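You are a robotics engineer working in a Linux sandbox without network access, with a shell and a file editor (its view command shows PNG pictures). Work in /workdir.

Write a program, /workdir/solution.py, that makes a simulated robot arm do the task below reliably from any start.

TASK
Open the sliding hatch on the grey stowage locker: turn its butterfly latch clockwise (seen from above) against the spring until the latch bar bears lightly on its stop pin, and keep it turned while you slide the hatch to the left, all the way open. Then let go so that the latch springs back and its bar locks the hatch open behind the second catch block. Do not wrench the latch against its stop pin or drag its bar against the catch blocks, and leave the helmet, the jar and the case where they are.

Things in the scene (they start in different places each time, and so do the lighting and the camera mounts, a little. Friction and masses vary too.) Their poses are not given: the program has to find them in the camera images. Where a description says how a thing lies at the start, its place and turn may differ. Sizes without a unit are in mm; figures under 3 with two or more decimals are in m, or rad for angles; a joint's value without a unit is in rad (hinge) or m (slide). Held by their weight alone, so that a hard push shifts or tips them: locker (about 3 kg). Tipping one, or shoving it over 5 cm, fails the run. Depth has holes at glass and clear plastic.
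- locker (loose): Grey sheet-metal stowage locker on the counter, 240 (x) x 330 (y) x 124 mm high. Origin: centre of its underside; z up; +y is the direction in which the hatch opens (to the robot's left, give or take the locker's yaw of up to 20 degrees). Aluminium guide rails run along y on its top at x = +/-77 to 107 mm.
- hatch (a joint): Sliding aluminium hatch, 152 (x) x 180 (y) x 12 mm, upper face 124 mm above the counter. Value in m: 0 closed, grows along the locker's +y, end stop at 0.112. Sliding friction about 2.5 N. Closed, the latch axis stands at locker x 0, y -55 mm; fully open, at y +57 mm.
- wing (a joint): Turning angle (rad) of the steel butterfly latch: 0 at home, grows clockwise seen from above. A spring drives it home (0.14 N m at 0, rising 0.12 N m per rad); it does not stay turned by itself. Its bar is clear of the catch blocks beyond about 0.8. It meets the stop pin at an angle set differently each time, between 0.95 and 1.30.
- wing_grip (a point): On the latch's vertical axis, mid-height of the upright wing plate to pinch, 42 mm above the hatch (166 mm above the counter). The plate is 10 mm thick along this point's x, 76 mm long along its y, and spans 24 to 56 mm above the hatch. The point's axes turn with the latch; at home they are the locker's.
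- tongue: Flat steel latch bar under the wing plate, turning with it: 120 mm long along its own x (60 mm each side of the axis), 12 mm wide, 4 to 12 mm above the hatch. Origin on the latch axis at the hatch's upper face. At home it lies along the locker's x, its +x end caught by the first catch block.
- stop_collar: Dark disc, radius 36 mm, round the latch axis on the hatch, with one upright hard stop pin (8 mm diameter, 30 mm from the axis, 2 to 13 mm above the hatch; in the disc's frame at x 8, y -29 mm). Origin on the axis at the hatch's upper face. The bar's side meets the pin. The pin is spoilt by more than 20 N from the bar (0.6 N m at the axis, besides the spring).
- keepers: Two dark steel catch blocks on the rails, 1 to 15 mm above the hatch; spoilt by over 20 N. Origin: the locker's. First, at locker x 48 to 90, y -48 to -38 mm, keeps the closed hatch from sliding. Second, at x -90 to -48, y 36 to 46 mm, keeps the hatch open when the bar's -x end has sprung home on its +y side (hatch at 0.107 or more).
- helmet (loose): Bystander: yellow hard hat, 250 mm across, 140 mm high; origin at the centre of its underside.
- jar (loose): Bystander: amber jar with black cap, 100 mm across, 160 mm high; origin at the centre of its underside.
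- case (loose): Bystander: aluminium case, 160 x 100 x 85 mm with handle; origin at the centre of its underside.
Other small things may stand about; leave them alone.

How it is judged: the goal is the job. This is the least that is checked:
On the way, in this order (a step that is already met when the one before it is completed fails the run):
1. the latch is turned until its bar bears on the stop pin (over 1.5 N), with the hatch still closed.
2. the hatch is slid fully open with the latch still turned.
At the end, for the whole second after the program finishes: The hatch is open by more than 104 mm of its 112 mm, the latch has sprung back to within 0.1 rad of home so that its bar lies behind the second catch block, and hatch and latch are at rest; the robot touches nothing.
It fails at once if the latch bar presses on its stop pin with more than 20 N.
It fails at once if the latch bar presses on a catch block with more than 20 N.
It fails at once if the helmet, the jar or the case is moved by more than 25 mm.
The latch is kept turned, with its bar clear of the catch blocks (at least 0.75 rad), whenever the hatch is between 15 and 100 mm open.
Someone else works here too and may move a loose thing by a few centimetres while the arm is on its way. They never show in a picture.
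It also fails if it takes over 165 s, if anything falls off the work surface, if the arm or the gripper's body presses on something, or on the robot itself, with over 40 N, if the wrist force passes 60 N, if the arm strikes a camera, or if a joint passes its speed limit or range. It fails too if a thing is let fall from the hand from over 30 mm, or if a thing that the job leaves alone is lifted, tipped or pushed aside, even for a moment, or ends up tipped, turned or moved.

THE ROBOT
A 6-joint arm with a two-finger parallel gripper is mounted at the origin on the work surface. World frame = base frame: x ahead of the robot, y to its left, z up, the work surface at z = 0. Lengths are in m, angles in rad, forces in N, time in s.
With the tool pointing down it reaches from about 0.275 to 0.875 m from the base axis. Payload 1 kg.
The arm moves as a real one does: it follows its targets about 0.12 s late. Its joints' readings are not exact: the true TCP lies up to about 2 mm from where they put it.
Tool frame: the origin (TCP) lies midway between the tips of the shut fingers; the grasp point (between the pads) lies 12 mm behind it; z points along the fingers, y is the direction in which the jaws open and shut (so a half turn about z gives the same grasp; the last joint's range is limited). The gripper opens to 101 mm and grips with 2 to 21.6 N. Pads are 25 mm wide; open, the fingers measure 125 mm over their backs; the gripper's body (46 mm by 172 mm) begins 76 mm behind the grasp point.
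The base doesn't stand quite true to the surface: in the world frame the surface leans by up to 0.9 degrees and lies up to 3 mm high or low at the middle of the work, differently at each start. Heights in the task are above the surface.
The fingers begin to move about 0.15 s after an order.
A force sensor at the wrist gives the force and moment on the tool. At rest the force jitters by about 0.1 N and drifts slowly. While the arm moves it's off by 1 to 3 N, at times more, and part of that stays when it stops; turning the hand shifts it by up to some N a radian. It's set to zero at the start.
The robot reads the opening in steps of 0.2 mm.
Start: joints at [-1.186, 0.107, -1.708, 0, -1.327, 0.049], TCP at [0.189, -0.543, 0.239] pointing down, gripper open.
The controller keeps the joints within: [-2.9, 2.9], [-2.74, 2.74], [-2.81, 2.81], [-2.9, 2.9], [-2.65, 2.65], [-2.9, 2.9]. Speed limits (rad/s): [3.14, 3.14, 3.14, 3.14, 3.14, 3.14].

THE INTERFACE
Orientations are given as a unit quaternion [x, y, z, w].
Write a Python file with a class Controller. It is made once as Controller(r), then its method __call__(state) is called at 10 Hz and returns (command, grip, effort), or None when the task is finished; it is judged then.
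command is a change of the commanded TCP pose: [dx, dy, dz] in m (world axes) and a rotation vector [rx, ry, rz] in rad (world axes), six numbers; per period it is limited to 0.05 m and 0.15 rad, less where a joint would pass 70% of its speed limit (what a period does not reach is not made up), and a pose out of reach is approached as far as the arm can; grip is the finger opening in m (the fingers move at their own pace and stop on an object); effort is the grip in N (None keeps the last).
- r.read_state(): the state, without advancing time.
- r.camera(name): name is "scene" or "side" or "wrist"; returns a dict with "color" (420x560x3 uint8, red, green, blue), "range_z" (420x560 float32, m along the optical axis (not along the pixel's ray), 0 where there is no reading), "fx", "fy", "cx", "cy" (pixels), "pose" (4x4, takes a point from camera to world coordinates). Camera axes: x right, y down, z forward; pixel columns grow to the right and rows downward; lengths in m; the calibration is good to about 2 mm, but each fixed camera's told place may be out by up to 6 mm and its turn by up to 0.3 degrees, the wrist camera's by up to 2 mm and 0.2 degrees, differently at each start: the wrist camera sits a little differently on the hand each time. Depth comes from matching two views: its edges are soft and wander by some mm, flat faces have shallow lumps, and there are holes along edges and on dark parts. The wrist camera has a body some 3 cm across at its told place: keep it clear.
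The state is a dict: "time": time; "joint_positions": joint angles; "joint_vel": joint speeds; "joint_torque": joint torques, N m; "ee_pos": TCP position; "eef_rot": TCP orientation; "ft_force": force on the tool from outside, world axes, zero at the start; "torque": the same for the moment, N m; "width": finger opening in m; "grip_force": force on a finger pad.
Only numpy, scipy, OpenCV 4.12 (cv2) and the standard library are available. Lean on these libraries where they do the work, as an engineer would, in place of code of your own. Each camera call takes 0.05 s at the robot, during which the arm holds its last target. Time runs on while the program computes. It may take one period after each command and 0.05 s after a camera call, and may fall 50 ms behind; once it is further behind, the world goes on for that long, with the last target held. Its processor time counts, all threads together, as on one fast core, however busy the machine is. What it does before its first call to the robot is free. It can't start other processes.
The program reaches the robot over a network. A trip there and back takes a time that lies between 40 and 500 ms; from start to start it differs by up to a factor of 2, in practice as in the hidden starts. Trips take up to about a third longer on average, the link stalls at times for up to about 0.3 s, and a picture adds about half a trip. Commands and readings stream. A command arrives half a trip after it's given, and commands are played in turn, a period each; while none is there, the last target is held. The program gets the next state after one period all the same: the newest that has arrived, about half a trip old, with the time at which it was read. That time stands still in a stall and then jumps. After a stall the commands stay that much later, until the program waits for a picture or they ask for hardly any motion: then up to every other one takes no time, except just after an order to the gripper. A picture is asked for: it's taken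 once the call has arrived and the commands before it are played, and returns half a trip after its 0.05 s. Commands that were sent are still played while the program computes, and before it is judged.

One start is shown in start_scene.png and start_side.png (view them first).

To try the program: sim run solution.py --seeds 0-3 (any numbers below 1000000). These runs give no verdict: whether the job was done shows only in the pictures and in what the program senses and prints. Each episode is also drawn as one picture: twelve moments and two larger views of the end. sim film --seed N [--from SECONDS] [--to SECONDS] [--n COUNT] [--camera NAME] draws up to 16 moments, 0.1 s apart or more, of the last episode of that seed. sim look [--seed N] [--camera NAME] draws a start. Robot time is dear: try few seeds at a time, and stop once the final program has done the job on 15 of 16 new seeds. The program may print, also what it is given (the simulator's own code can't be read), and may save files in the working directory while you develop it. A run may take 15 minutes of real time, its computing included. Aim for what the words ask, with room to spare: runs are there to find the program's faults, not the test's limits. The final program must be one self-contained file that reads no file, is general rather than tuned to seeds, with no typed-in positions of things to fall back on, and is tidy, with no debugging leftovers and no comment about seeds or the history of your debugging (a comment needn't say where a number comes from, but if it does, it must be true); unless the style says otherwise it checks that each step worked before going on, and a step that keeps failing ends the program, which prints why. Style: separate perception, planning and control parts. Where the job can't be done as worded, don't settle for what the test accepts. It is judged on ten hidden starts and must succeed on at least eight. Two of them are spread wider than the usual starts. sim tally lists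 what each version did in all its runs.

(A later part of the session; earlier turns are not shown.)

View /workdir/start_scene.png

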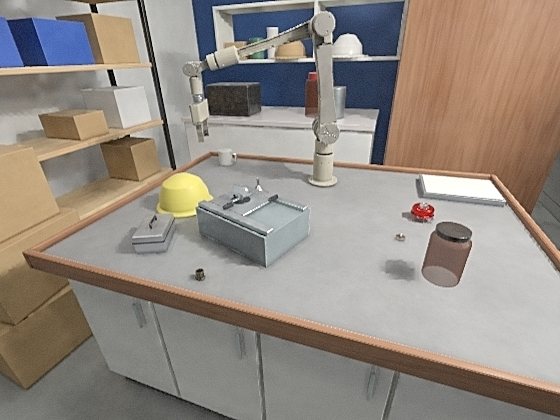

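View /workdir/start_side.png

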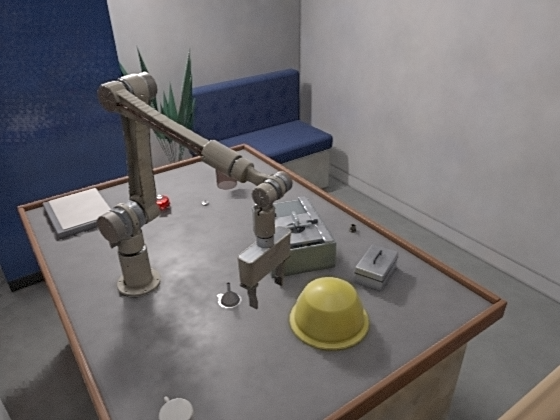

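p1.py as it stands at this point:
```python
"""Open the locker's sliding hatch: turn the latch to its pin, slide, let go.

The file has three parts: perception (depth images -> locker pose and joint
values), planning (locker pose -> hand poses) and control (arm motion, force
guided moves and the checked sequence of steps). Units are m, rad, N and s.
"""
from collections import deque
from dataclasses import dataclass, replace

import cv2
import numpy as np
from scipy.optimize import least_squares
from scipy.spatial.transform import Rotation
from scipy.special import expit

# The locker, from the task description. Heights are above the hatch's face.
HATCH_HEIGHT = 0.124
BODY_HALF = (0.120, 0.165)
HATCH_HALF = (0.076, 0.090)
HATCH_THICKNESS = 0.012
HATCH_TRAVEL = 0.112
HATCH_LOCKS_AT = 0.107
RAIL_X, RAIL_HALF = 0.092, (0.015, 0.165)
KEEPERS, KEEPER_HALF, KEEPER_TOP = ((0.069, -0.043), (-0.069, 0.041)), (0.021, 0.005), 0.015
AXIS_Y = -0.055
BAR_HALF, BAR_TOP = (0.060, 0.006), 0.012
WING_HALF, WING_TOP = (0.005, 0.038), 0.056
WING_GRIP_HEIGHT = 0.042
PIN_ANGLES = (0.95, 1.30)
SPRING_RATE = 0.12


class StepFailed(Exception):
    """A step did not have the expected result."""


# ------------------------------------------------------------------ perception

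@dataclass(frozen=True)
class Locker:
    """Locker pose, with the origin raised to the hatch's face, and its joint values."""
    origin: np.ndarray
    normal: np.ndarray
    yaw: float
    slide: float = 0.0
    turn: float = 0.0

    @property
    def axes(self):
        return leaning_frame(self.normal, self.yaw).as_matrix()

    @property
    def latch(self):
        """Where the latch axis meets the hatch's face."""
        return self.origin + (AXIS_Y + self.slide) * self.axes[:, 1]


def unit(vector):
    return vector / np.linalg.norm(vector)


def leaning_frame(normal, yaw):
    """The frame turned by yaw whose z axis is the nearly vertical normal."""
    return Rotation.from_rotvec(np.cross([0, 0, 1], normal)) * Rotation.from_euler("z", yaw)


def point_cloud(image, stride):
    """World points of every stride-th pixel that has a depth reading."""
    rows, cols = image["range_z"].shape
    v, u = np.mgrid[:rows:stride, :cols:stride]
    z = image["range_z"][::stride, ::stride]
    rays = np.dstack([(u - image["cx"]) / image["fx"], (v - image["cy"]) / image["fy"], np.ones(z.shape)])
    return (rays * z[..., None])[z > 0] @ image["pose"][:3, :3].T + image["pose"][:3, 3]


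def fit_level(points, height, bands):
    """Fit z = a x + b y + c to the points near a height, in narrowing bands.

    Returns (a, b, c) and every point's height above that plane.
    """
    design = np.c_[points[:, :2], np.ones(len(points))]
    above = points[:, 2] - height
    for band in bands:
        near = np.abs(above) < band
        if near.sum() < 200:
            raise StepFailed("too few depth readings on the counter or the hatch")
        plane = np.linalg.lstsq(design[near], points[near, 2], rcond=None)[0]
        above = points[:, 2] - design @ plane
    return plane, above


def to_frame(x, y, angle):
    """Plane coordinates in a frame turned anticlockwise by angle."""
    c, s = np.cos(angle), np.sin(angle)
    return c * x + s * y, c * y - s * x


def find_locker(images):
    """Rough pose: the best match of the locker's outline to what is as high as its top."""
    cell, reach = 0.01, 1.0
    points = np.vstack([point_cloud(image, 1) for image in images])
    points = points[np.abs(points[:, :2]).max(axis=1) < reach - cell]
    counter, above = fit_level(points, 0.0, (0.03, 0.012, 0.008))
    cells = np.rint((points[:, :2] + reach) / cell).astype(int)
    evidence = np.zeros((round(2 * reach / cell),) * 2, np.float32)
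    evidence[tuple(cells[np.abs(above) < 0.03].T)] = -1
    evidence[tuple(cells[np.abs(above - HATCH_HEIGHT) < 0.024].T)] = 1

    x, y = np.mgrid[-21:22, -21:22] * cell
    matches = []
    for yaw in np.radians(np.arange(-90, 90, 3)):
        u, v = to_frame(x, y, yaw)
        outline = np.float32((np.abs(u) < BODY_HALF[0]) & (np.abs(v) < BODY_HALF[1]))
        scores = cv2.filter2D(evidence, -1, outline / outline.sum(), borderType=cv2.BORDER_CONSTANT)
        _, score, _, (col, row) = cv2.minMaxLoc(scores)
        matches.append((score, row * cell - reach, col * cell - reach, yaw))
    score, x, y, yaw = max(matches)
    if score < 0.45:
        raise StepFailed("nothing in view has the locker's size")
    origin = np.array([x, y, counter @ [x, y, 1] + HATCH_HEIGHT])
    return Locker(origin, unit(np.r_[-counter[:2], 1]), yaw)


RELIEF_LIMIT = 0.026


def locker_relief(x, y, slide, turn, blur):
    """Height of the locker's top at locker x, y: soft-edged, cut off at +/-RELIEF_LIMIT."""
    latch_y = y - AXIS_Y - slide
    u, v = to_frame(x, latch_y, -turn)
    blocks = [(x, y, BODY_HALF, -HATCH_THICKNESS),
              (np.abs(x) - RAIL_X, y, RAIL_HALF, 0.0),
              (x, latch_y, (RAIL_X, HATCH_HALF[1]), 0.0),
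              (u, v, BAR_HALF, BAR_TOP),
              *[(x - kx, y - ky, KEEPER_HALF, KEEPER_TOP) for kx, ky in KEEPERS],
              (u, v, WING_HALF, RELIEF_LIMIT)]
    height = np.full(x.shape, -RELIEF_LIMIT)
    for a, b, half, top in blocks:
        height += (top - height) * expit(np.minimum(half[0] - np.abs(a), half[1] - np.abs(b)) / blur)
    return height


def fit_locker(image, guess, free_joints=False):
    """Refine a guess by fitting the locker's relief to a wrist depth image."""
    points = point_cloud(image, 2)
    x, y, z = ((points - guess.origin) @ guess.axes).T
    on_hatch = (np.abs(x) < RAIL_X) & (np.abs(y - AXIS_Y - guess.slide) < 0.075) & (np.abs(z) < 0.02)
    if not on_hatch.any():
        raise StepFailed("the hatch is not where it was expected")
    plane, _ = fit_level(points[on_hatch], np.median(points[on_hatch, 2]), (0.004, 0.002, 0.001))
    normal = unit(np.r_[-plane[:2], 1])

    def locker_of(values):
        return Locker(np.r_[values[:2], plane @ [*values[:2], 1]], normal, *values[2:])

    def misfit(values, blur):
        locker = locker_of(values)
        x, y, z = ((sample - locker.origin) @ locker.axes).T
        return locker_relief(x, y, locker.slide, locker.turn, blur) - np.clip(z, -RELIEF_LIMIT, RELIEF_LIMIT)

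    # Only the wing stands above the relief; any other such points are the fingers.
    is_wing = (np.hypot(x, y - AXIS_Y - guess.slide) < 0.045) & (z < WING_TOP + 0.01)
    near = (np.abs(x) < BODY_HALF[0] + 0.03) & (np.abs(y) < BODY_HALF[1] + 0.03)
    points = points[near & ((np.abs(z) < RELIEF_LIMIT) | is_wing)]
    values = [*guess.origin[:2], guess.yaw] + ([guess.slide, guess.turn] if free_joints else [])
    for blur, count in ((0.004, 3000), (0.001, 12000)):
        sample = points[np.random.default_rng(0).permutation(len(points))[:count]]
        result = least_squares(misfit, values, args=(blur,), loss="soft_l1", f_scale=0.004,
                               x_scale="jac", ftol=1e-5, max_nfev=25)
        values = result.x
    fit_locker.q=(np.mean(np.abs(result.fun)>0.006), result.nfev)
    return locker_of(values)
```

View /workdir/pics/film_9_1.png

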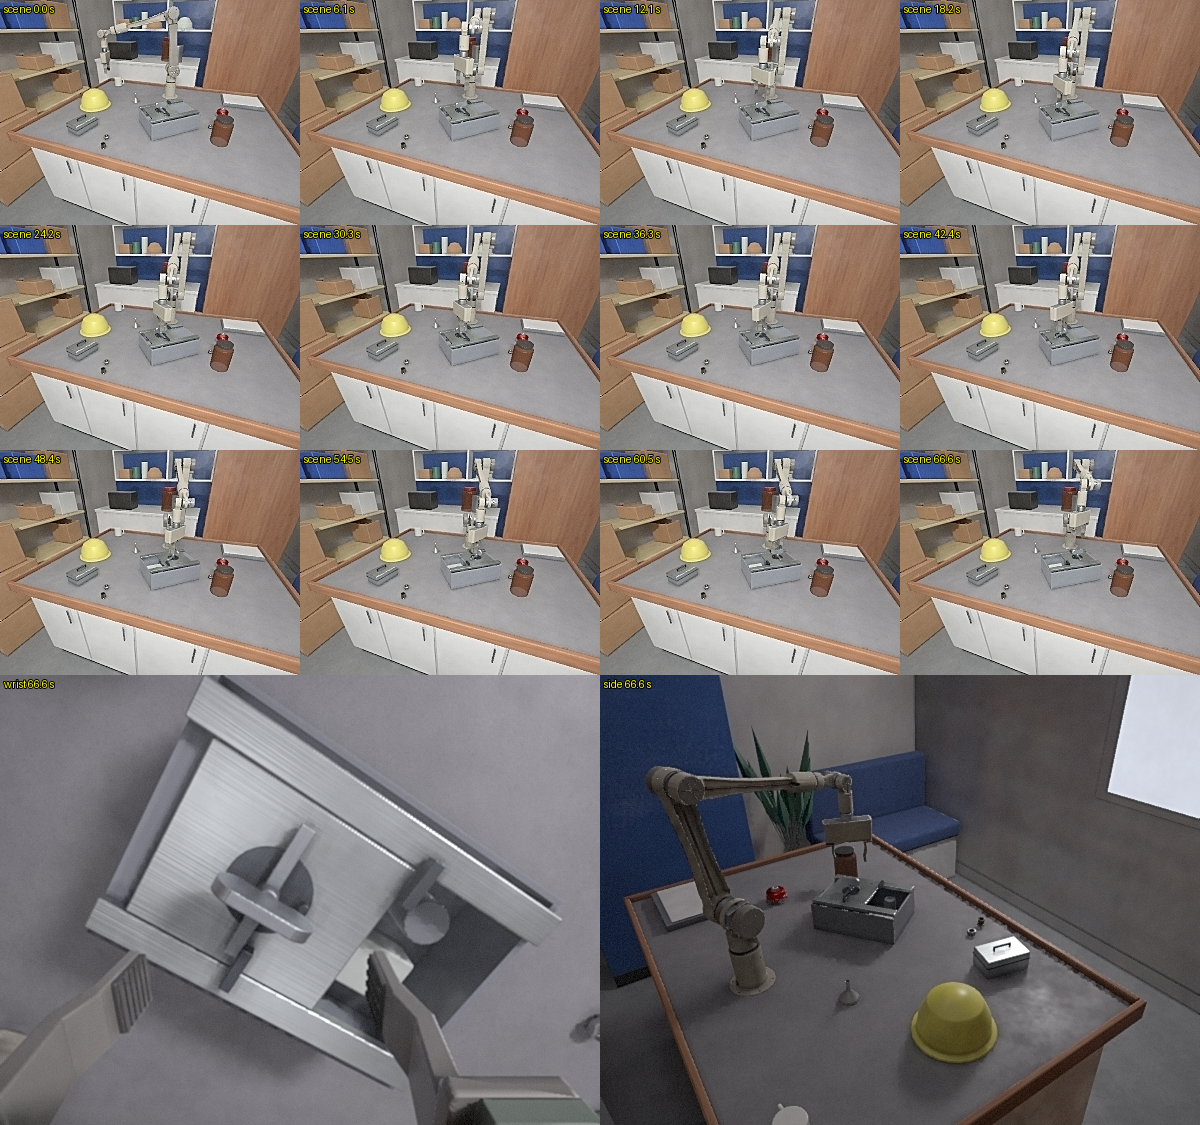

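```bash
cd /workdir; cat > solution.py <<'E'
"""Open the locker's sliding hatch: turn the latch to its pin, slide, let go.

The file has three parts: perception (depth images -> locker pose and joint
values), planning (locker pose -> hand poses) and control (arm motion, force
guided moves and the checked sequence of steps). Units are m, rad, N and s.
"""
from collections import deque
from dataclasses import dataclass, replace
from itertools import product

import cv2
import numpy as np
from scipy.optimize import least_squares
from scipy.spatial.transform import Rotation
from scipy.special import expit

# The locker. Heights other than HATCH_HEIGHT are above the hatch's face.
HATCH_HEIGHT = 0.124
BODY_HALF = (0.120, 0.165)
HATCH_HALF_LENGTH = 0.090
HATCH_THICKNESS = 0.012
HATCH_TRAVEL = 0.112
RAIL_X, RAIL_HALF = 0.092, (0.015, 0.165)
KEEPERS = ((0.069, -0.043), (-0.069, 0.041))
KEEPER_HALF, KEEPER_TOP = (0.021, 0.005), 0.015
AXIS_Y = -0.055
BAR_HALF, BAR_TOP = (0.060, 0.006), 0.012
PIN_ANGLES = (0.95, 1.30)
SPRING_RATE = 0.12

# The robot.
PERIOD = 0.1
FULL_OPENING = 0.101
GRIP_EFFORT = 21.6
LAST_JOINT_RANGE = 2.85

UP = np.array([0.0, 0.0, 1.0])


class StepFailed(Exception):
    """A step did not have the expected result."""


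def unit(vector):
    return vector / np.linalg.norm(vector)


def leaning_frame(normal, yaw):
    """The frame turned by yaw whose z axis is the nearly vertical normal."""
    return Rotation.from_rotvec(np.cross(UP, normal)) * Rotation.from_euler("z", yaw)


# ------------------------------------------------------------------ perception

RELIEF_BAND = 0.024     # points this near the hatch's plane make up the locker's relief
MAX_MISFIT = 0.07       # share of them that a good fit may leave unexplained


@dataclass(frozen=True)
class Locker:
    """Locker pose, with the origin raised to the hatch's face, and its joint values."""
    origin: np.ndarray
    normal: np.ndarray
    yaw: float
    slide: float = 0.0
    turn: float = 0.0

    @property
    def axes(self):
        return leaning_frame(self.normal, self.yaw).as_matrix()

    @property
    def latch(self):
        """Where the latch axis meets the hatch's face."""
        return self.origin + (AXIS_Y + self.slide) * self.axes[:, 1]

    def coordinates(self, points):
        return ((points - self.origin) @ self.axes).T


def to_frame(x, y, angle):
    """Plane coordinates in a frame turned anticlockwise by angle."""
    c, s = np.cos(angle), np.sin(angle)
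    return c * x + s * y, c * y - s * x


def within_body(x, y, margin=0.0):
    return (np.abs(x) < BODY_HALF[0] + margin) & (np.abs(y) < BODY_HALF[1] + margin)


def point_cloud(image, stride):
    """World points of every stride-th pixel that has a depth reading."""
    rows, cols = image["range_z"].shape
    v, u = np.mgrid[:rows:stride, :cols:stride]
    z = image["range_z"][::stride, ::stride]
    points = np.dstack([(u - image["cx"]) / image["fx"] * z, (v - image["cy"]) / image["fy"] * z, z])
    return points[z > 0] @ image["pose"][:3, :3].T + image["pose"][:3, 3]


def fit_level(points, bands):
    """Fit z = a x + b y + c to the points' main level, in narrowing bands; return (a, b, c)."""
    if len(points) < 500:
        raise StepFailed("too few depth readings where the counter or the hatch should be")
    design = np.c_[points[:, :2], np.ones(len(points))]
    plane = np.array([0, 0, np.median(points[:, 2])])
    for band in bands:
        near = np.abs(points[:, 2] - design @ plane) < band
        plane = np.linalg.lstsq(design[near], points[near, 2], rcond=None)[0]
    return plane


def locker_on_plane(plane, x, y, *yaw_and_joints):
    return Locker(np.array([x, y, plane @ [x, y, 1]]), unit(np.r_[-plane[:2], 1]), *yaw_and_joints)


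def find_locker(images):
    """Rough pose: the best match of the locker's outline to what is as high as its top."""
    cell, corner, size = 0.01, np.array([0.0, -0.9]), np.array([100, 180])
    evidence = np.zeros(size, np.float32)
    counters = []
    for image in images:
        points = point_cloud(image, 1)
        cells = np.rint((points[:, :2] - corner) / cell).astype(int)
        ahead = np.all((cells >= 0) & (cells < size), axis=1)
        points, cells = points[ahead], cells[ahead]
        counter = fit_level(points[np.abs(points[:, 2]) < 0.04][::4], (0.03, 0.012, 0.006))
        height = points[:, 2] - points[:, :2] @ counter[:2] - counter[2]
        evidence[tuple(cells[np.abs(height) < 0.03].T)] -= 1
        evidence[tuple(cells[np.abs(height - HATCH_HEIGHT) < RELIEF_BAND].T)] += 2
        counters.append(counter)
    evidence = np.sign(evidence)

    grid = np.mgrid[-25:26, -25:26] * cell
    matches = []
    for yaw in np.radians(np.arange(-90, 90, 3)):
        x, y = to_frame(*grid, yaw)
        inside = within_body(x, y)
        rim = within_body(x, y, 0.03) & ~inside
        template = (np.float32(inside) - rim) / inside.sum()
        scores = cv2.filter2D(evidence, -1, template, borderType=cv2.BORDER_CONSTANT)
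        _, score, _, (col, row) = cv2.minMaxLoc(scores)
        matches.append((score, row, col, yaw))
    score, row, col, yaw = max(matches)
    if score < 0.45:
        raise StepFailed("nothing in view has the locker's size")
    top = np.mean(counters, axis=0) + [0, 0, HATCH_HEIGHT]
    return locker_on_plane(top, *(corner + cell * np.array([row, col])), yaw)


def relief_error(locker, points, blur):
    """Height of a soft-edged model of the locker's top above each point."""
    x, y, z = locker.coordinates(points)
    latch_y = y - AXIS_Y - locker.slide
    blocks = [(x, y, BODY_HALF, -HATCH_THICKNESS),
              (np.abs(x) - RAIL_X, y, RAIL_HALF, 0.0),
              (x, latch_y, (RAIL_X, HATCH_HALF_LENGTH), 0.0),
              (*to_frame(x, latch_y, -locker.turn), BAR_HALF, BAR_TOP),
              *[(x - kx, y - ky, KEEPER_HALF, KEEPER_TOP) for kx, ky in KEEPERS]]
    height = np.full(x.shape, -RELIEF_BAND)
    for a, b, half, top in blocks:
        inset = np.minimum(half[0] - np.abs(a), half[1] - np.abs(b))
        height += (top - height) * expit(inset / blur)
    return height - z


def fit_locker(image, guess):
    """Fit the locker's relief to a wrist depth image; the guess may be some cm out."""
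    points = np.random.default_rng(0).permutation(point_cloud(image, 2))
    x, y, z = guess.coordinates(points)
    in_band = np.abs(z) < RELIEF_BAND
    on_hatch = in_band & (np.abs(x) < RAIL_X) & (np.abs(y - AXIS_Y - guess.slide) < 0.075)
    plane = fit_level(points[on_hatch], (0.004, 0.002, 0.001))
    points = points[in_band & within_body(x, y, 0.06)]

    def error(values, count, blur):
        return relief_error(locker_on_plane(plane, *values), points[:count], blur)

    def refine(values):
        for count, blur in ((2500, 0.004), (10000, 0.001)):
            values = least_squares(error, values, args=(count, blur), loss="soft_l1", f_scale=0.004,
                                   x_scale=[1, 1, 10, 1, 30], ftol=1e-5, max_nfev=20).x
        return locker_on_plane(plane, *values)

    def fits(locker):
        x, y, _ = locker.coordinates(points)
        own = points[within_body(x, y, 0.01)]
        return len(own) > 2000 and np.mean(np.abs(relief_error(locker, own, 0.001)) > 0.006) < MAX_MISFIT

    start = np.array([*guess.origin[:2], guess.yaw, guess.slide, guess.turn])
    shifts, yaws = np.linspace(-0.048, 0.048, 9), np.linspace(-0.24, 0.24, 5)
    locker = refine(start)
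    if not fits(locker) or np.linalg.norm(locker.latch - guess.latch) > 0.008:
        starts = (start + [*change, 0, 0] for change in product(shifts, shifts, yaws))
        locker = refine(min(starts, key=lambda values: np.abs(error(values, 1000, 0.004)).sum()))
    if not fits(locker):
        raise StepFailed("the wrist camera's view does not match the locker")
    return locker


class WristCamera:
    """Measures the locker, less the error of the camera's mount."""

    def __init__(self, robot):
        self.robot = robot
        self.shift, self.lean = np.zeros(3), np.zeros(3)    # in camera axes
        self.last_axes = np.eye(3)

    def look(self, guess):
        image = self.robot.camera("wrist")
        self.last_axes = image["pose"][:3, :3]
        return self._less(fit_locker(image, guess), self.shift, self.lean)

    def calibrate(self, opposite, last):
        """Learn the error from two looks half a turn apart, in which it has opposite signs.

        Returns the last look, corrected.
        """
        shift = (last.latch - opposite.latch) / 2 @ self.last_axes
        lean = (last.normal - opposite.normal) / 2 @ self.last_axes
        self.shift, self.lean = self.shift + shift, self.lean + lean
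        return self._less(last, shift, lean)

    def _less(self, locker, shift, lean):
        return replace(locker, origin=locker.origin - self.last_axes @ shift,
                       normal=unit(locker.normal - self.last_axes @ lean))


# -------------------------------------------------------------------- planning

# Heights of the fingertips above the hatch.
TRANSIT_HEIGHT = 0.170
HOVER_HEIGHT = 0.080
GRASP_HEIGHT = 0.030


@dataclass(frozen=True)
class HandPose:
    """TCP pose, fingers pointing against the normal. The heading of the tool's x is not wrapped."""
    position: np.ndarray
    normal: np.ndarray
    heading: float

    @property
    def rotation(self):
        return leaning_frame(self.normal, self.heading) * Rotation.from_euler("x", np.pi)


def over_latch(locker, height, opposite=False):
    """The pose on the latch axis with the jaws across the wing, or half a turn from it."""
    position = locker.latch + height * locker.normal
    heading = locker.yaw - locker.turn + (-np.pi if opposite else np.pi) / 2
    if abs(np.arctan2(position[1], position[0]) - heading) > LAST_JOINT_RANGE:
        raise StepFailed("the latch is turned beyond the wrist's range")
    return HandPose(position, locker.normal, heading)


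def raised(pose, locker, height):
    """The pose moved straight up or down to a height above the hatch."""
    rise = height - (pose.position - locker.origin) @ locker.normal
    return replace(pose, position=pose.position + rise * locker.normal)


def eased(duration):
    """Shares of a move done after each period, starting and ending at rest."""
    t = np.linspace(0, 1, int(np.ceil(duration / PERIOD)) + 1)[1:]
    return t * t * (3 - 2 * t)


def straight_path(start, goal, speed):
    """One pose per period along the straight line from start to goal."""
    way, turn = goal.position - start.position, goal.heading - start.heading
    duration = max(np.linalg.norm(way) / speed, abs(turn) / 0.9, 0.8)
    return [HandPose(start.position + share * way,
                     unit(start.normal + share * (goal.normal - start.normal)),
                     start.heading + share * turn) for share in eased(duration)]


def strokes(amount, speed):
    """The amount of a turn or slide, split into eased steps of one period."""
    return amount * np.diff(eased(max(abs(amount) / speed, 0.5)), prepend=0)


# --------------------------------------------------------------------- control

class Arm:
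    """Turns poses into commands. Its motions are generators of one command per period."""

    def __init__(self, state):
        self.states = deque([state], maxlen=5)
        self.fresh = True
        self.opening = FULL_OPENING
        self.target = self.measured()

    @property
    def state(self):
        return self.states[-1]

    def update(self, state):
        self.fresh = state["time"] > self.state["time"]
        if self.fresh:
            self.states.append(state)

    def mean(self, key, count=5):
        return np.mean([state[key] for state in self.states][-count:], axis=0)

    def measured(self):
        x_axis, _, z_axis = Rotation.from_quat(self.state["eef_rot"]).as_matrix().T
        joints = self.state["joint_positions"]
        heading = np.unwrap([joints[0] - joints[5], np.arctan2(x_axis[1], x_axis[0])])[1]
        return HandPose(self.mean("ee_pos", 3), -z_axis, heading)

    def command(self, pose):
        change = np.r_[pose.position - self.target.position,
                       (pose.rotation * self.target.rotation.inv()).as_rotvec()]
        self.target = pose
        return change, self.opening, GRIP_EFFORT

    def wait(self, duration):
        for _ in range(round(duration / PERIOD)):
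            yield self.command(self.target)

    def follow(self, goal, speed):
        for pose in straight_path(self.target, goal, speed):
            yield self.command(pose)

    def move(self, goal, speed):
        """Move through free space and come to rest.

        Commands are relative, so the record of the target is then set to the measured pose.
        """
        yield from self.follow(goal, speed)
        yield from self.wait(0.9)
        for _ in range(30):
            now = self.measured()
            still = np.ptp([state["joint_positions"] for state in self.states], axis=0).max() < 0.0008
            if still and np.linalg.norm(now.position - goal.position) < 0.025:
                self.target = now
                return
            yield self.command(self.target)
        raise StepFailed("the arm did not come to rest at its goal")

    def set_opening(self, start, end, duration):
        for self.opening in np.linspace(start, end, round(duration / PERIOD)):
            yield self.command(self.target)
        yield from self.wait(1.2)


class Hold:
    """Force-guided motion while the hand holds the wing, in the locker's axes.

    The servo builds up force for as long as any position error lasts, and the locker slips
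    at a few N. So along the axes that are not driven, the target stays at the measured
    position, led by an amount in proportion to the force error.
    """
    LEAD_PER_NEWTON = np.array([0.15e-3, 0.15e-3, 0.08e-3])
    MAX_LEAD = 0.6e-3
    SENSOR_LEVER = 0.18     # from the force sensor down to the grasp
    TWIST_STIFFNESS = 9.0   # N m per rad of the grasp, with the bar on its pin

    def __init__(self, arm, locker):
        """Made at rest, before the fingers shut: the readings are zeroed."""
        self.arm, self.axes = arm, locker.axes
        self.zero_force, self.zero_moment = arm.mean("ft_force"), arm.mean("torque")
        self.home_heading = arm.target.heading + locker.turn
        self.wanted_push = np.zeros(3)
        self.wanted_twist = None

    def _moment(self):
        return (self.arm.mean("torque", 2) - self.zero_moment) @ self.axes

    @property
    def push(self):
        """Force of the hand on the latch; x and y come from the moments, which drift far less."""
        force = (self.arm.mean("ft_force", 3) - self.zero_force) @ self.axes
        moment = self._moment()
        return np.array([moment[1] / self.SENSOR_LEVER, -moment[0] / self.SENSOR_LEVER, -force[2]])

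    @property
    def twist(self):
        """Clockwise moment of the hand on the latch."""
        return self._moment()[2]

    @property
    def angle(self):
        return self.home_heading - self.arm.measured().heading

    def step(self, turn=0.0, slide=None):
        """The command for one period. Without a slide, y is force-guided like x and z."""
        target, now = self.arm.target, self.arm.measured()
        lead = np.clip(self.LEAD_PER_NEWTON * (self.wanted_push - self.push), -self.MAX_LEAD, self.MAX_LEAD)
        change = 0.5 * ((now.position - target.position) @ self.axes + lead)
        if slide is not None:
            change[1] = slide
        if self.wanted_twist is not None:
            turn += 0.05 * (self.wanted_twist - self.twist) / self.TWIST_STIFFNESS
        return self.arm.command(replace(target, position=target.position + self.axes @ change,
                                        heading=target.heading - turn))

    def turn_to(self, angle, speed):
        for turn in strokes(angle - (self.home_heading - self.arm.target.heading), speed):
            yield self.step(turn)

    def load(self, push, tolerance, timeout):
        """Ask for a new force and give it time to build up."""
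        self.wanted_push = np.array(push, float)
        for tick in range(round(timeout / PERIOD)):
            if tick > 15 and np.abs(self.push - self.wanted_push).max() < tolerance:
                return
            yield self.step()


class Controller:
    """The sequence of steps, each checked before the next."""
    ATTEMPTS = 3
    LAST_ATTEMPT_BY = 95.0
    STEADYING_FORCE = 12.0  # downward, so that the locker does not slip on the counter
    PIN_FELT = 0.05         # N m over the spring's
    PIN_TWIST = 0.12        # N m over the spring's: 4 N on the pin
    END_STOP_FELT = 1.2     # N over the hatch's friction
    JAMMED = 9.0            # N along the rails

    def __init__(self, r):
        self.robot = r
        self.camera = WristCamera(r)
        self.arm = Arm(r.read_state())
        self.locker = None
        self.hold = None
        self.steps = self.run()

    def __call__(self, state):
        self.arm.update(state)
        return next(self.steps, None)

    def run(self):
        surveyed = False
        for attempt in range(1, self.ATTEMPTS + 1):
            try:
                if not surveyed:
                    yield from self.survey()
                    surveyed = True
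                yield from self.grasp_wing()
                yield from self.turn_to_pin()
                yield from self.slide_open()
                yield from self.let_go()
                self.check_locked_open()
                print(f"Done: hatch open {self.locker.slide * 1e3:.1f} mm, latch at {self.locker.turn:.2f} rad.")
                return
            except StepFailed as failure:
                print(f"Attempt {attempt} failed: {failure}.")
            yield from self.let_go()
            if self.arm.state["time"] > self.LAST_ATTEMPT_BY:
                break
        print("Giving up: no attempts or no time left.")

    def look(self, **expected):
        self.locker = self.camera.look(replace(self.locker, **expected))
        return self.locker

    def survey(self):
        """Find the locker, go above it and measure it with the hand turned both ways."""
        self.locker = find_locker([self.robot.camera(name) for name in ("scene", "side")])
        yield from self.arm.follow(raised(self.arm.target, self.locker, TRANSIT_HEIGHT), 0.1)
        yield from self.arm.move(over_latch(self.locker, TRANSIT_HEIGHT, opposite=True), 0.2)
        self.look()
        for _ in range(3):
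            yield from self.arm.move(over_latch(self.locker, HOVER_HEIGHT, opposite=True), 0.07)
            opposite = self.look()
            yield from self.arm.move(over_latch(self.locker, HOVER_HEIGHT), 0.07)
            if np.linalg.norm(self.look().latch - opposite.latch) < 0.009:
                self.locker = self.camera.calibrate(opposite, self.locker)
                return
        raise StepFailed("two views of the locker keep disagreeing")

    def grasp_wing(self):
        """Straddle the wing, make sure that it has not been moved, and pinch it."""
        for _ in range(4):
            hover, grasp = (over_latch(self.locker, height) for height in (HOVER_HEIGHT, GRASP_HEIGHT))
            yield from self.arm.follow(hover, 0.05)
            yield from self.arm.move(grasp, 0.04)
            wanted, now = over_latch(self.look(), GRASP_HEIGHT), self.arm.measured()
            if np.linalg.norm(wanted.position - now.position) < 0.002 and abs(wanted.heading - now.heading) < 0.03:
                break
            yield from self.arm.follow(hover, 0.05)
        else:
            raise StepFailed("the hand could not be centred on the latch")
        self.hold = Hold(self.arm, self.locker)
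        yield from self.arm.set_opening(FULL_OPENING, 0.0, 1.5)
        for _ in range(15):
            if 0.008 < self.arm.state["width"] < 0.012 and self.arm.state["grip_force"] > 0.7 * GRIP_EFFORT:
                return
            yield from self.arm.wait(PERIOD)
        raise StepFailed(f"the fingers shut to {self.arm.state['width'] * 1e3:.1f} mm, not on the wing")

    def turn_to_pin(self):
        """Turn to just short of the earliest pin, then creep until the twist leaves the spring's line."""
        hold = self.hold
        yield from hold.load([0, 0, -self.STEADYING_FORCE], tolerance=4.0, timeout=6.0)
        first, last = PIN_ANGLES[0] - 0.05, PIN_ANGLES[1] + 0.12
        yield from hold.turn_to(first, 0.2)
        preloads = []
        for _ in range(350):
            yield hold.step(turn=0.02 * PERIOD if self.arm.fresh else 0.0)
            if hold.angle < first - 0.03:
                continue
            preloads.append(hold.twist - SPRING_RATE * hold.angle)
            excess = preloads[-1] - np.median(preloads[-40:])
            if excess > self.PIN_FELT or hold.angle > last:
                break
        if not preloads or excess <= self.PIN_FELT:
            raise StepFailed("the latch's stop pin was not felt")
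        spring = hold.twist - excess
        yield from hold.turn_to(hold.angle + (self.PIN_TWIST - excess) / hold.TWIST_STIFFNESS, 0.05)
        for tick in range(50):
            if tick > 8:
                hold.wanted_twist = spring + self.PIN_TWIST
                if abs(hold.twist - hold.wanted_twist) < 0.03:
                    return
            yield hold.step()
        raise StepFailed("the bar did not come to bear on its stop pin")

    def slide_open(self):
        """Slide in stages, looking at the hatch and the rails after each, then feel for the end stop."""
        drags = []
        for _ in range(6):
            left = HATCH_TRAVEL - self.locker.slide
            if left > 0.006:
                stage = 0.04 if left > 0.09 else left - 0.003
                drags += yield from self.slide_by(stage)
            else:
                stage = left
                yield from self.creep_to_end_stop(left + 0.002, np.median(drags or [2.5]))
            self.look(slide=self.locker.slide + stage, turn=self.hold.angle)
            self.hold.axes = self.locker.axes
            if left <= 0.006 and self.locker.slide > HATCH_TRAVEL - 0.002:
                return
        raise StepFailed(f"the hatch stopped at {self.locker.slide * 1e3:.0f} mm")

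    def slide_by(self, distance):
        """Slide the hatch; return the forces that it took."""
        drags = []
        for slide in np.r_[strokes(distance, 0.012), np.zeros(3)]:
            yield self.hold.step(slide=slide)
            drags.append(self.hold.push[1])
            if drags[-1] > self.JAMMED:
                raise StepFailed("the hatch jammed")
            if not 0.008 < self.arm.state["width"] < 0.014:
                raise StepFailed("the wing slipped in the fingers")
        return drags

    def creep_to_end_stop(self, distance, friction):
        slide = 0.001 * PERIOD
        for _ in range(round(distance / slide)):
            if self.hold.push[1] > friction + self.END_STOP_FELT:
                break
            yield self.hold.step(slide=slide)
        yield from self.hold.load([0, friction, -self.STEADYING_FORCE], tolerance=2.0, timeout=3.0)

    def let_go(self):
        """Unload the arm so that it does not jump, let the latch follow the opening fingers home, rise."""
        if self.hold is not None:
            if self.hold.wanted_twist is not None:
                self.hold.wanted_twist -= self.PIN_TWIST / 2
            yield from self.hold.load([0, 1.0, 0], tolerance=0.7, timeout=10.0)
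            self.hold = None
            yield from self.arm.set_opening(self.arm.state["width"], FULL_OPENING, 3.0)
        if self.locker is not None:
            yield from self.arm.follow(raised(self.arm.target, self.locker, HOVER_HEIGHT), 0.05)
            yield from self.arm.wait(0.8)

    def check_locked_open(self):
        locker = self.look(turn=0.0)
        if locker.slide < 0.106 or abs(locker.turn) > 0.07:
            raise StepFailed(f"the hatch is at {locker.slide * 1e3:.0f} mm, the latch at {locker.turn:.2f} rad")
E
cat > dbg.py <<'E'

import pickle as _p, time as _t
_C=Controller
class _R:
    def __init__(s,r): s.r=r; s.ims=[]
    def read_state(s): return s.r.read_state()
    def camera(s,n): s.ims.append((n,s.r.camera(n))); return s.ims[-1][1]
class Controller(_C):
    def __init__(s,r): s.log=[]; s.looks=[]; super().__init__(_R(r))
    def look(s,**k):
        g=replace(s.locker,**k); s.looks.append([g,None]); L=super().look(**k); s.looks[-1][1]=L
        print('%.1f'%s.arm.state['time'],(L.origin*1e3).round(1),'yaw %.4f slide %.1f turn %.3f'%(L.yaw,L.slide*1e3,L.turn)); return L
    def __call__(s,st):
        c=super().__call__(st); g=s.steps; tag=[]
        while getattr(g,'gi_yieldfrom',None) is not None: g=g.gi_yieldfrom; tag.append(g.__name__)
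        h=s.hold
        s.log.append(('/'.join(tag),st,s.arm.target.position,h and (h.push,h.twist,h.angle,h.axes,h.zero_force)))
        if c is None:
            f='data/r_%d.pkl'%(_t.time()*1000); print(f)
            _p.dump((s.log,[[l and vars(l) for l in x] for x in s.looks],s.robot.ims),open(f,'wb'))
        return c
E
cat > lr.py <<'E'
import pickle,sys,glob,numpy as np
np.set_printoptions(linewidth=200,formatter={'float':lambda x:'%6.2f'%x})
f=sys.argv[1]; f=f if 'pkl' in f else sorted(glob.glob('data/r_*'))[int(f)]
log,looks,ims=pickle.load(open(f,'rb')); p0=None
t0=float(sys.argv[3]) if len(sys.argv)>3 else 0
for t,s,p,h in log[::int(sys.argv[2])]:
    if h and p0 is None: p0=p; ax=h[3]; f0=h[4]
    if p0 is None or s['time']<t0: continue
    print('%-22s %5.1f'%(t[:22],s['time']),(s['ee_pos']-p0)@ax*1e3,(p-s['ee_pos'])@ax*1e3,(f0-s['ft_force'])@ax[:,:2],*( (h[0],'%.3f %.3f'%h[1:3]) if h else ()),'%.1f'%(s['width']*1e3))
E
cat solution.py dbg.py > dev.py; sim run dev.py --seeds 1-2; python3 lr.py -2 6
```

```text
seed 1: ran (87.05 s, 0.28 s of it while the program computed)
  peaks (forces smoothed over 0.04 s; joint_speed as a share of its limit): {'wrist_N': 7.47, 'joint_speed': 0.43}
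  printed:
    6.8 [504.2  89.7 128.4] yaw 0.7012 slide -1.1 turn -0.004
    10.1 [505.9  87.5 128. ] yaw 0.7051 slide 0.6 turn 0.000
    15.5 [504.4  86.  127.7] yaw 0.7008 slide -0.1 turn -0.007
    19.5 [504.8  87.1 127.3] yaw 0.7006 slide -0.5 turn -0.006
    52.6 [505.   86.9 127.4] yaw 0.7009 slide 39.8 turn 1.073
    59.5 [503.9  87.4 127.2] yaw 0.7031 slide 108.4 turn 1.070
    67.8 [503.6  87.6 127.3] yaw 0.7002 slide 111.2 turn 1.067
    84.6 [504.1  86.9 127.4] yaw 0.7071 slide 111.6 turn 0.007
    Done: hatch open 111.6 mm, latch at 0.01 rad.
    data/r_1799188148133.pkl
seed 2: ran (97.77 s, 0.27 s of it while the program computed)
  peaks (forces smoothed over 0.04 s; joint_speed as a share of its limit): {'wrist_N': 7.41, 'joint_speed': 0.43}; upsets: ['locker was moved 19 mm at 18.0 s']
  printed:
    6.7 [535.2  54.8 125.1] yaw 0.1035 slide -0.2 turn -0.006
    10.0 [535.6  53.1 125.3] yaw 0.1034 slide 0.9 turn 0.001
    15.4 [537.   51.5 125. ] yaw 0.1023 slide -0.5 turn -0.007
    19.4 [552.9  43.6 125.1] yaw 0.0991 slide 0.0 turn -0.006
    24.6 [552.7  44.  125.1] yaw 0.1008 slide -0.4 turn -0.002
    61.9 [553.   43.3 125. ] yaw 0.1008 slide 38.2 turn 1.168
    69.0 [552.4  43.8 125. ] yaw 0.1025 slide 108.2 turn 1.170
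    78.5 [552.4  44.  125. ] yaw 0.1037 slide 112.0 turn 1.172
    95.4 [552.1  43.7 124.9] yaw 0.1042 slide 106.9 turn 0.005
    Done: hatch open 106.9 mm, latch at 0.01 rad.
    data/r_1799188152647.pkl
seed 1 drawn, picture: /workdir/pics/film_11_1.png
seed 2 drawn, picture: /workdir/pics/film_11_2.png
2 run
grasp_wing/set_opening  20.4 [ -0.07   0.04  -0.13] [  0.07  -0.04   0.13] [  0.02   0.09] [  0.01   0.02  -0.00] 0.003 -0.006 100.8
grasp_wing/set_opening  21.0 [ -0.14   0.08  -0.23] [  0.14  -0.08   0.23] [  0.19  -0.03] [ -0.01   0.01  -0.04] 0.009 -0.006 100.8
grasp_wing/set_opening  21.6 [ -0.12   0.10  -0.22] [  0.12  -0.10   0.22] [  0.28  -0.00] [ -0.02   0.03  -0.05] 0.006 -0.006 63.4
grasp_wing/set_opening  22.2 [ -0.12   0.11  -0.22] [  0.12  -0.11   0.22] [  0.01   0.05] [  0.01  -0.02  -0.02] 0.005 -0.006 20.0
grasp_wing/set_opening  22.8 [ -0.21   0.12  -0.20] [  0.21  -0.12   0.20] [  0.02  -0.04] [  0.20   0.09  -0.25] -0.063 -0.003 9.9
turn_to_pin/load        23.4 [ -0.20   0.09  -0.20] [ -0.04  -0.01  -0.58] [  0.27  -0.04] [  0.20   0.06  -0.19] -0.062 -0.004 9.9
turn_to_pin/load        24.0 [ -0.23   0.08  -0.23] [ -0.09   0.07  -0.60] [  0.55  -0.47] [  0.66  -0.42  -1.65] -0.103 -0.004 9.9
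turn_to_pin/load        24.6 [ -0.20   0.07  -0.24] [ -0.20   0.17  -0.60] [  0.97  -0.85] [  1.37  -1.09  -3.85] -0.151 -0.005 9.9
turn_to_pin/load        25.2 [ -0.20   0.09  -0.28] [ -0.24   0.22  -0.52] [  1.23  -1.18] [  1.63  -1.42  -5.48] -0.165 -0.005 9.9
turn_to_pin/load        25.8 [ -0.20   0.07  -0.27] [ -0.25   0.22  -0.52] [  1.19  -1.36] [  1.58  -1.41  -5.62] -0.166 -0.005 9.9
turn_to_pin/load        26.4 [ -0.21   0.07  -0.25] [ -0.23   0.23  -0.53] [  1.17  -1.21] [  1.61  -1.42  -5.56] -0.160 -0.005 9.9
turn_to_pin/load        27.0 [ -0.21   0.09  -0.27] [ -0.24   0.20  -0.51] [  1.16  -1.32] [  1.60  -1.41  -5.64] -0.160 -0.005 9.9
turn_to_pin/load        27.6 [ -0.21   0.13  -0.29] [ -0.24   0.18  -0.48] [  1.08  -1.09] [  1.62  -1.44  -5.62] -0.162 -0.005 9.9
turn_to_pin/load        28.2 [ -0.22   0.09  -0.28] [ -0.23   0.22  -0.50] [  1.01  -1.16] [  1.64  -1.41  -5.65] -0.159 -0.005 9.9
turn_to_pin/load        28.8 [ -0.22   0.11  -0.30] [ -0.23   0.20  -0.48] [  1.31  -0.98] [  1.61  -1.43  -5.59] -0.161 -0.005 9.9
turn_to_pin/turn_to     29.4 [ -0.19   0.09  -0.25] [ -0.25   0.22  -0.52] [  1.21  -1.32] [  1.57  -1.41  -5.67] -0.165 -0.005 9.9
turn_to_pin/turn_to     30.0 [ -0.19   0.08  -0.26] [ -0.25   0.23  -0.51] [  0.97  -1.24] [  1.57  -1.53  -5.62] 0.071 0.000 9.9
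turn_to_pin/turn_to     30.6 [ -0.18   0.08  -0.26] [ -0.24   0.23  -0.52] [  0.83  -1.30] [  1.58  -1.54  -5.56] 0.160 0.087 9.9
turn_to_pin/turn_to     31.2 [ -0.16   0.08  -0.28] [ -0.23   0.23  -0.53] [  0.58  -1.53] [  1.52  -1.46  -5.17] 0.184 0.227 9.9
turn_to_pin/turn_to     31.8 [ -0.10   0.07  -0.27] [ -0.24   0.22  -0.54] [  0.85  -1.37] [  1.48  -1.45  -5.19] 0.212 0.396 9.9
turn_to_pin/turn_to     32.4 [ -0.06   0.04  -0.27] [ -0.23   0.22  -0.51] [ -0.06  -1.48] [  1.44  -1.41  -5.42] 0.234 0.570 9.9
turn_to_pin/turn_to     33.0 [ -0.03   0.04  -0.28] [ -0.23   0.19  -0.50] [  0.26  -1.70] [  1.40  -1.32  -5.77] 0.252 0.725 9.9
turn_to_pin             33.6 [ -0.02  -0.00  -0.24] [ -0.23   0.20  -0.55] [  0.06  -1.06] [  1.46  -1.31  -5.38] 0.272 0.837 9.9
turn_to_pin             34.2 [ -0.01  -0.01  -0.27] [ -0.22   0.19  -0.54] [ -0.13  -0.74] [  1.42  -1.28  -5.20] 0.272 0.883 9.9
turn_to_pin             34.8 [ -0.00  -0.04  -0.26] [ -0.23   0.21  -0.53] [ -0.38  -0.78] [  1.44  -1.31  -5.60] 0.268 0.894 9.9
turn_to_pin             35.4 [ -0.00  -0.03  -0.26] [ -0.22   0.20  -0.52] [ -0.40  -0.74] [  1.43  -1.34  -5.58] 0.280 0.906 9.9
turn_to_pin             36.0 [ -0.00  -0.02  -0.28] [ -0.22   0.19  -0.50] [  0.08  -1.10] [  1.41  -1.30  -5.65] 0.274 0.918 9.9
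turn_to_pin             36.6 [ -0.01  -0.05  -0.26] [ -0.22   0.20  -0.52] [  0.13  -1.07] [  1.46  -1.30  -5.60] 0.278 0.930 9.9
turn_to_pin             37.2 [ -0.00  -0.05  -0.26] [ -0.21   0.20  -0.51] [ -0.34  -0.59] [  1.42  -1.30  -5.64] 0.277 0.942 9.9
turn_to_pin             37.8 [ -0.01  -0.02  -0.28] [ -0.22   0.19  -0.52] [ -0.49  -0.71] [  1.46  -1.29  -5.54] 0.276 0.954 9.9
turn_to_pin             38.4 [ -0.02  -0.04  -0.29] [ -0.19   0.19  -0.49] [ -0.53  -0.58] [  1.46  -1.27  -5.56] 0.282 0.966 9.9
turn_to_pin             39.0 [  0.00  -0.05  -0.27] [ -0.22   0.19  -0.52] [ -0.41  -0.89] [  1.45  -1.28  -5.65] 0.284 0.978 9.9
turn_to_pin             39.6 [ -0.00  -0.04  -0.28] [ -0.21   0.18  -0.49] [ -0.53  -0.67] [  1.47  -1.28  -5.67] 0.279 0.990 9.9
turn_to_pin             40.2 [  0.00  -0.05  -0.26] [ -0.21   0.19  -0.51] [ -0.29  -1.02] [  1.45  -1.25  -5.57] 0.288 1.002 9.9
turn_to_pin             40.8 [  0.02  -0.04  -0.26] [ -0.22   0.19  -0.51] [ -0.42  -0.83] [  1.40  -1.26  -5.59] 0.292 1.014 9.9
turn_to_pin             41.4 [ -0.01  -0.07  -0.27] [ -0.19   0.20  -0.50] [ -0.44  -0.64] [  1.41  -1.27  -5.62] 0.289 1.026 9.9
turn_to_pin             42.0 [ -0.00  -0.05  -0.26] [ -0.20   0.18  -0.50] [ -0.43  -0.71] [  1.35  -1.25  -5.81] 0.297 1.038 9.9
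turn_to_pin             42.6 [  0.00  -0.05  -0.29] [ -0.20   0.19  -0.48] [ -0.26  -0.75] [  1.39  -1.25  -5.72] 0.288 1.050 9.9
turn_to_pin             43.2 [ -0.00  -0.06  -0.28] [ -0.21   0.18  -0.52] [ -0.45  -0.90] [  1.42  -1.25  -5.46] 0.295 1.062 9.9
turn_to_pin/turn_to     43.8 [  0.04  -0.08  -0.23] [ -0.22   0.20  -0.54] [ -0.52  -0.45] [  1.43  -1.24  -5.49] 0.373 1.070 9.9
turn_to_pin             44.4 [  0.02  -0.07  -0.27] [ -0.19   0.19  -0.52] [ -0.38  -0.49] [  1.38  -1.22  -5.46] 0.457 1.076 9.9
turn_to_pin             45.0 [  0.02  -0.09  -0.24] [ -0.23   0.21  -0.55] [ -0.32  -0.54] [  1.47  -1.28  -5.56] 0.289 1.058 9.9
turn_to_pin             45.6 [  0.01  -0.04  -0.29] [ -0.22   0.17  -0.49] [ -0.38  -0.49] [  1.47  -1.29  -5.58] 0.291 1.058 9.9
turn_to_pin             46.2 [ -0.02  -0.07  -0.27] [ -0.20   0.20  -0.51] [ -0.13  -0.44] [  1.47  -1.29  -5.53] 0.288 1.060 9.9
turn_to_pin             46.8 [  0.02  -0.06  -0.26] [ -0.24   0.19  -0.52] [ -0.34  -0.57] [  1.46  -1.28  -5.73] 0.305 1.063 9.9
turn_to_pin             47.4 [  0.01  -0.08  -0.28] [ -0.22   0.20  -0.49] [ -0.20  -0.44] [  1.44  -1.26  -5.76] 0.335 1.066 9.9
turn_to_pin             48.0 [  0.00  -0.04  -0.29] [ -0.20   0.17  -0.49] [ -0.44  -0.43] [  1.43  -1.24  -5.72] 0.361 1.068 9.9
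turn_to_pin             48.6 [  0.02  -0.07  -0.27] [ -0.20   0.20  -0.49] [ -0.17  -0.54] [  1.43  -1.28  -5.85] 0.385 1.070 9.9
slide_open/slide_by     49.2 [  0.02  -0.07  -0.27] [ -0.21   1.73  -0.49] [ -0.21  -0.47] [  1.44  -1.27  -5.88] 0.390 1.071 9.9
slide_open/slide_by     49.8 [  0.05  -0.04  -0.26] [ -0.24   8.52  -0.50] [  0.11   0.47] [  1.68  -0.78  -5.77] 0.400 1.072 9.9
slide_open/slide_by     50.4 [  0.05   5.46  -0.30] [ -0.25  12.90  -0.52] [ -0.00   3.19] [  1.73   2.25  -5.34] 0.530 1.086 9.9
slide_open/slide_by     51.0 [ -0.03  15.31  -0.34] [ -0.21  13.39  -0.49] [ -0.20   2.84] [  1.60   2.43  -5.48] 0.545 1.086 9.9
slide_open/slide_by     51.6 [ -0.10  25.87  -0.34] [ -0.21  10.96  -0.56] [ -0.34   2.88] [  1.65   2.49  -5.33] 0.525 1.084 9.9
slide_open/slide_by     52.2 [ -0.15  34.75  -0.37] [ -0.24   5.38  -0.55] [ -0.10   3.03] [  1.61   2.43  -5.25] 0.495 1.081 9.9
slide_open/slide_by     53.6 [ -0.21  39.56  -0.42] [ -0.22   1.10  -0.53] [ -0.39   2.77] [  1.57   2.41  -5.31] 0.465 1.077 9.9
slide_open/slide_by     54.2 [ -0.23  39.73  -0.42] [ -0.21   4.88  -0.52] [ -0.45   2.60] [  1.56   2.42  -5.30] 0.465 1.077 9.9
slide_open/slide_by     54.8 [ -0.23  42.96  -0.42] [ -0.24   8.66  -0.53] [ -0.44   2.95] [  1.58   2.41  -5.19] 0.442 1.076 9.9
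slide_open/slide_by     55.4 [ -0.30  49.42  -0.45] [ -0.21  11.35  -0.52] [ -0.28   3.15] [  1.59   2.51  -5.53] 0.440 1.075 9.9
slide_open/slide_by     56.0 [ -0.35  58.30  -0.50] [ -0.21  12.85  -0.49] [ -0.35   3.07] [  1.58   2.55  -5.25] 0.435 1.075 9.9
slide_open/slide_by     56.6 [ -0.43  68.54  -0.53] [ -0.21  13.30  -0.52] [ -0.19   3.15] [  1.56   2.57  -5.21] 0.427 1.074 9.9
slide_open/slide_by     57.2 [ -0.50  79.31  -0.56] [ -0.20  12.60  -0.51] [ -0.90   2.69] [  1.52   2.62  -5.18] 0.423 1.074 9.9
slide_open/slide_by     57.8 [ -0.57  89.64  -0.59] [ -0.22  10.81  -0.52] [ -0.68   3.35] [  1.55   2.58  -5.55] 0.426 1.074 9.9
slide_open/slide_by     58.4 [ -0.64  98.61  -0.62] [ -0.22   7.93  -0.53] [ -0.85   2.93] [  1.57   2.58  -5.14] 0.420 1.074 9.9
slide_open/slide_by     59.0 [ -0.69 105.32  -0.63] [ -0.22   3.94  -0.54] [ -0.45   2.96] [  1.61   2.54  -5.14] 0.420 1.073 9.9
slide_open/creep_to_en  60.4 [ -0.73 109.19  -0.66] [ -0.22   0.33  -0.53] [ -0.80   2.85] [  1.55   2.52  -5.23] 0.411 1.073 9.9
slide_open/creep_to_en  61.0 [ -0.72 109.24  -0.66] [ -0.22   0.88  -0.53] [ -0.63   2.94] [  1.50   2.55  -5.31] 0.418 1.073 9.9
slide_open/creep_to_en  61.6 [ -0.72 109.85  -0.63] [ -0.23   0.87  -0.55] [ -0.58   2.92] [  1.54   2.51  -5.37] 0.419 1.073 9.9
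slide_open/creep_to_en  62.2 [ -0.72 110.46  -0.64] [ -0.23   0.87  -0.54] [ -0.63   2.98] [  1.52   2.51  -5.42] 0.419 1.073 9.9
slide_open/creep_to_en  62.8 [ -0.73 111.05  -0.67] [ -0.23   0.87  -0.53] [ -0.55   2.88] [  1.56   2.51  -5.31] 0.418 1.073 9.9
slide_open/creep_to_en  63.4 [ -0.76 111.66  -0.67] [ -0.22   0.86  -0.53] [ -0.61   3.01] [  1.53   2.53  -5.26] 0.411 1.073 9.9
slide_open/creep_to_en  64.0 [ -0.75 112.05  -0.66] [ -0.23   1.07  -0.54] [ -0.92   3.41] [  1.53   2.72  -5.32] 0.412 1.073 9.9
slide_open/creep_to_en  64.6 [ -0.74 112.07  -0.68] [ -0.23   1.65  -0.52] [ -0.59   4.25] [  1.54   3.46  -5.34] 0.416 1.074 9.9
slide_open/creep_to_en  65.2 [ -0.71 112.11  -0.64] [ -0.25  -0.23  -0.56] [ -0.80   5.44] [  1.53   4.53  -5.27] 0.422 1.074 9.9
slide_open/creep_to_en  65.8 [ -0.74 112.09  -0.65] [ -0.19  -0.29  -0.52] [ -0.88   4.69] [  1.28   4.27  -5.77] 0.412 1.073 9.9
slide_open/creep_to_en  66.4 [ -0.74 112.08  -0.66] [ -0.20  -0.23  -0.48] [ -0.95   4.42] [  1.32   4.01  -6.11] 0.411 1.073 9.9
slide_open/creep_to_en  67.0 [ -0.75 112.08  -0.66] [ -0.18  -0.23  -0.48] [ -0.98   4.30] [  1.30   4.06  -6.04] 0.412 1.073 9.9
slide_open/creep_to_en  67.6 [ -0.77 112.08  -0.69] [ -0.18  -0.23  -0.48] [ -1.13   4.28] [  1.27   4.08  -5.91] 0.416 1.073 9.9
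let_go/load             69.0 [ -0.74 112.10  -0.66] [ -0.19  -0.47   0.44] [ -1.01   4.41] [  1.29   4.07  -5.99] 0.409 1.073 9.9
let_go/load             69.6 [ -0.75 112.08  -0.66] [ -0.11  -0.49   0.42] [ -1.63   4.52] [  0.53   4.38  -4.88] 0.410 1.073 9.9
let_go/load             70.2 [ -0.77 112.09  -0.66] [  0.07  -0.46   0.31] [ -2.41   3.56] [ -0.53   3.91  -3.47] 0.408 1.072 9.9
let_go/load             70.8 [ -0.77 112.07  -0.63] [  0.12  -0.31   0.23] [ -2.66   2.75] [ -0.97   2.91  -2.97] 0.386 1.070 9.9
let_go/load             71.4 [ -0.78 112.04  -0.64] [  0.17  -0.19   0.22] [ -2.72   2.33] [ -1.19   2.23  -2.71] 0.365 1.068 9.9
let_go/load             72.0 [ -0.81 112.03  -0.63] [  0.18  -0.10   0.22] [ -2.76   1.87] [ -1.08   1.71  -2.87] 0.359 1.068 9.9
let_go/load             72.6 [ -0.78 112.07  -0.63] [  0.14  -0.09   0.25] [ -2.59   1.72] [ -1.00   1.42  -3.16] 0.350 1.067 9.9
let_go/load             73.2 [ -0.80 112.04  -0.66] [  0.14  -0.03   0.27] [ -2.55   1.46] [ -0.84   1.19  -3.32] 0.354 1.067 9.9
let_go/load             73.8 [ -0.78 112.05  -0.64] [  0.11  -0.03   0.25] [ -2.48   1.48] [ -0.82   1.09  -3.20] 0.350 1.067 9.9
let_go/load             74.4 [ -0.79 112.02  -0.63] [  0.13  -0.00   0.21] [ -2.52   1.56] [ -0.86   1.11  -2.83] 0.352 1.068 9.9
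let_go/load             75.0 [ -0.80 112.05  -0.64] [  0.13  -0.03   0.22] [ -2.59   1.54] [ -0.85   1.14  -2.81] 0.353 1.068 9.9
let_go/load             75.6 [ -0.80 112.02  -0.64] [  0.12  -0.02   0.20] [ -2.44   1.74] [ -0.90   1.23  -2.53] 0.355 1.068 9.9
let_go/load             76.2 [ -0.80 112.02  -0.63] [  0.13  -0.03   0.18] [ -2.53   1.75] [ -0.88   1.26  -2.35] 0.359 1.068 9.9
let_go/load             76.8 [ -0.81 112.05  -0.66] [  0.15  -0.04   0.19] [ -2.65   1.60] [ -0.89   1.27  -2.23] 0.359 1.068 9.9
let_go/load             77.4 [ -0.81 112.04  -0.66] [  0.15  -0.04   0.21] [ -2.50   1.48] [ -0.89   1.31  -2.36] 0.357 1.068 9.9
let_go/load             78.0 [ -0.81 112.02  -0.63] [  0.14  -0.03   0.17] [ -2.55   1.82] [ -0.88   1.29  -2.22] 0.356 1.068 9.9
let_go/set_opening      78.6 [ -0.79 112.05  -0.64] [  0.13  -0.06   0.19] [ -2.40   1.65] 9.9
let_go/set_opening      79.2 [ -0.81 112.06  -0.66] [  0.15  -0.07   0.21] [ -2.54   1.60] 9.9
let_go/set_opening      79.8 [ -0.01 113.63  -0.88] [ -0.65  -1.64   0.43] [ -3.31  -0.01] 24.0
let_go/set_opening      80.4 [ -0.57 114.51  -1.55] [ -0.09  -2.52   1.10] [ -3.01  -1.08] 42.7
let_go/set_opening      81.0 [ -1.07 114.65  -1.78] [  0.41  -2.66   1.33] [ -2.65  -0.93] 61.6
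let_go/set_opening/wai  81.6 [ -2.08 114.22  -1.90] [  1.42  -2.23   1.45] [ -1.56   0.15] 80.3
let_go/set_opening/wai  82.2 [ -2.09 114.23  -1.93] [  1.43  -2.24   1.48] [ -1.49   0.04] 99.2
let_go/follow           82.8 [ -2.07 114.22  -1.91] [  1.41  -2.23   2.85] [ -1.37   0.04] 100.8
let_go/follow           83.4 [ -2.12 114.21  -1.89] [  1.47  -2.23  40.45] [ -1.55   0.15] 100.8
let_go/wait             84.0 [ -0.70 112.15  30.11] [  0.06  -0.17  19.21] [ -2.28  -0.24] 100.8
                        84.6 [ -0.93 112.13  48.85] [  0.29  -0.16   0.47] [ -1.57   0.38] 100.8
```

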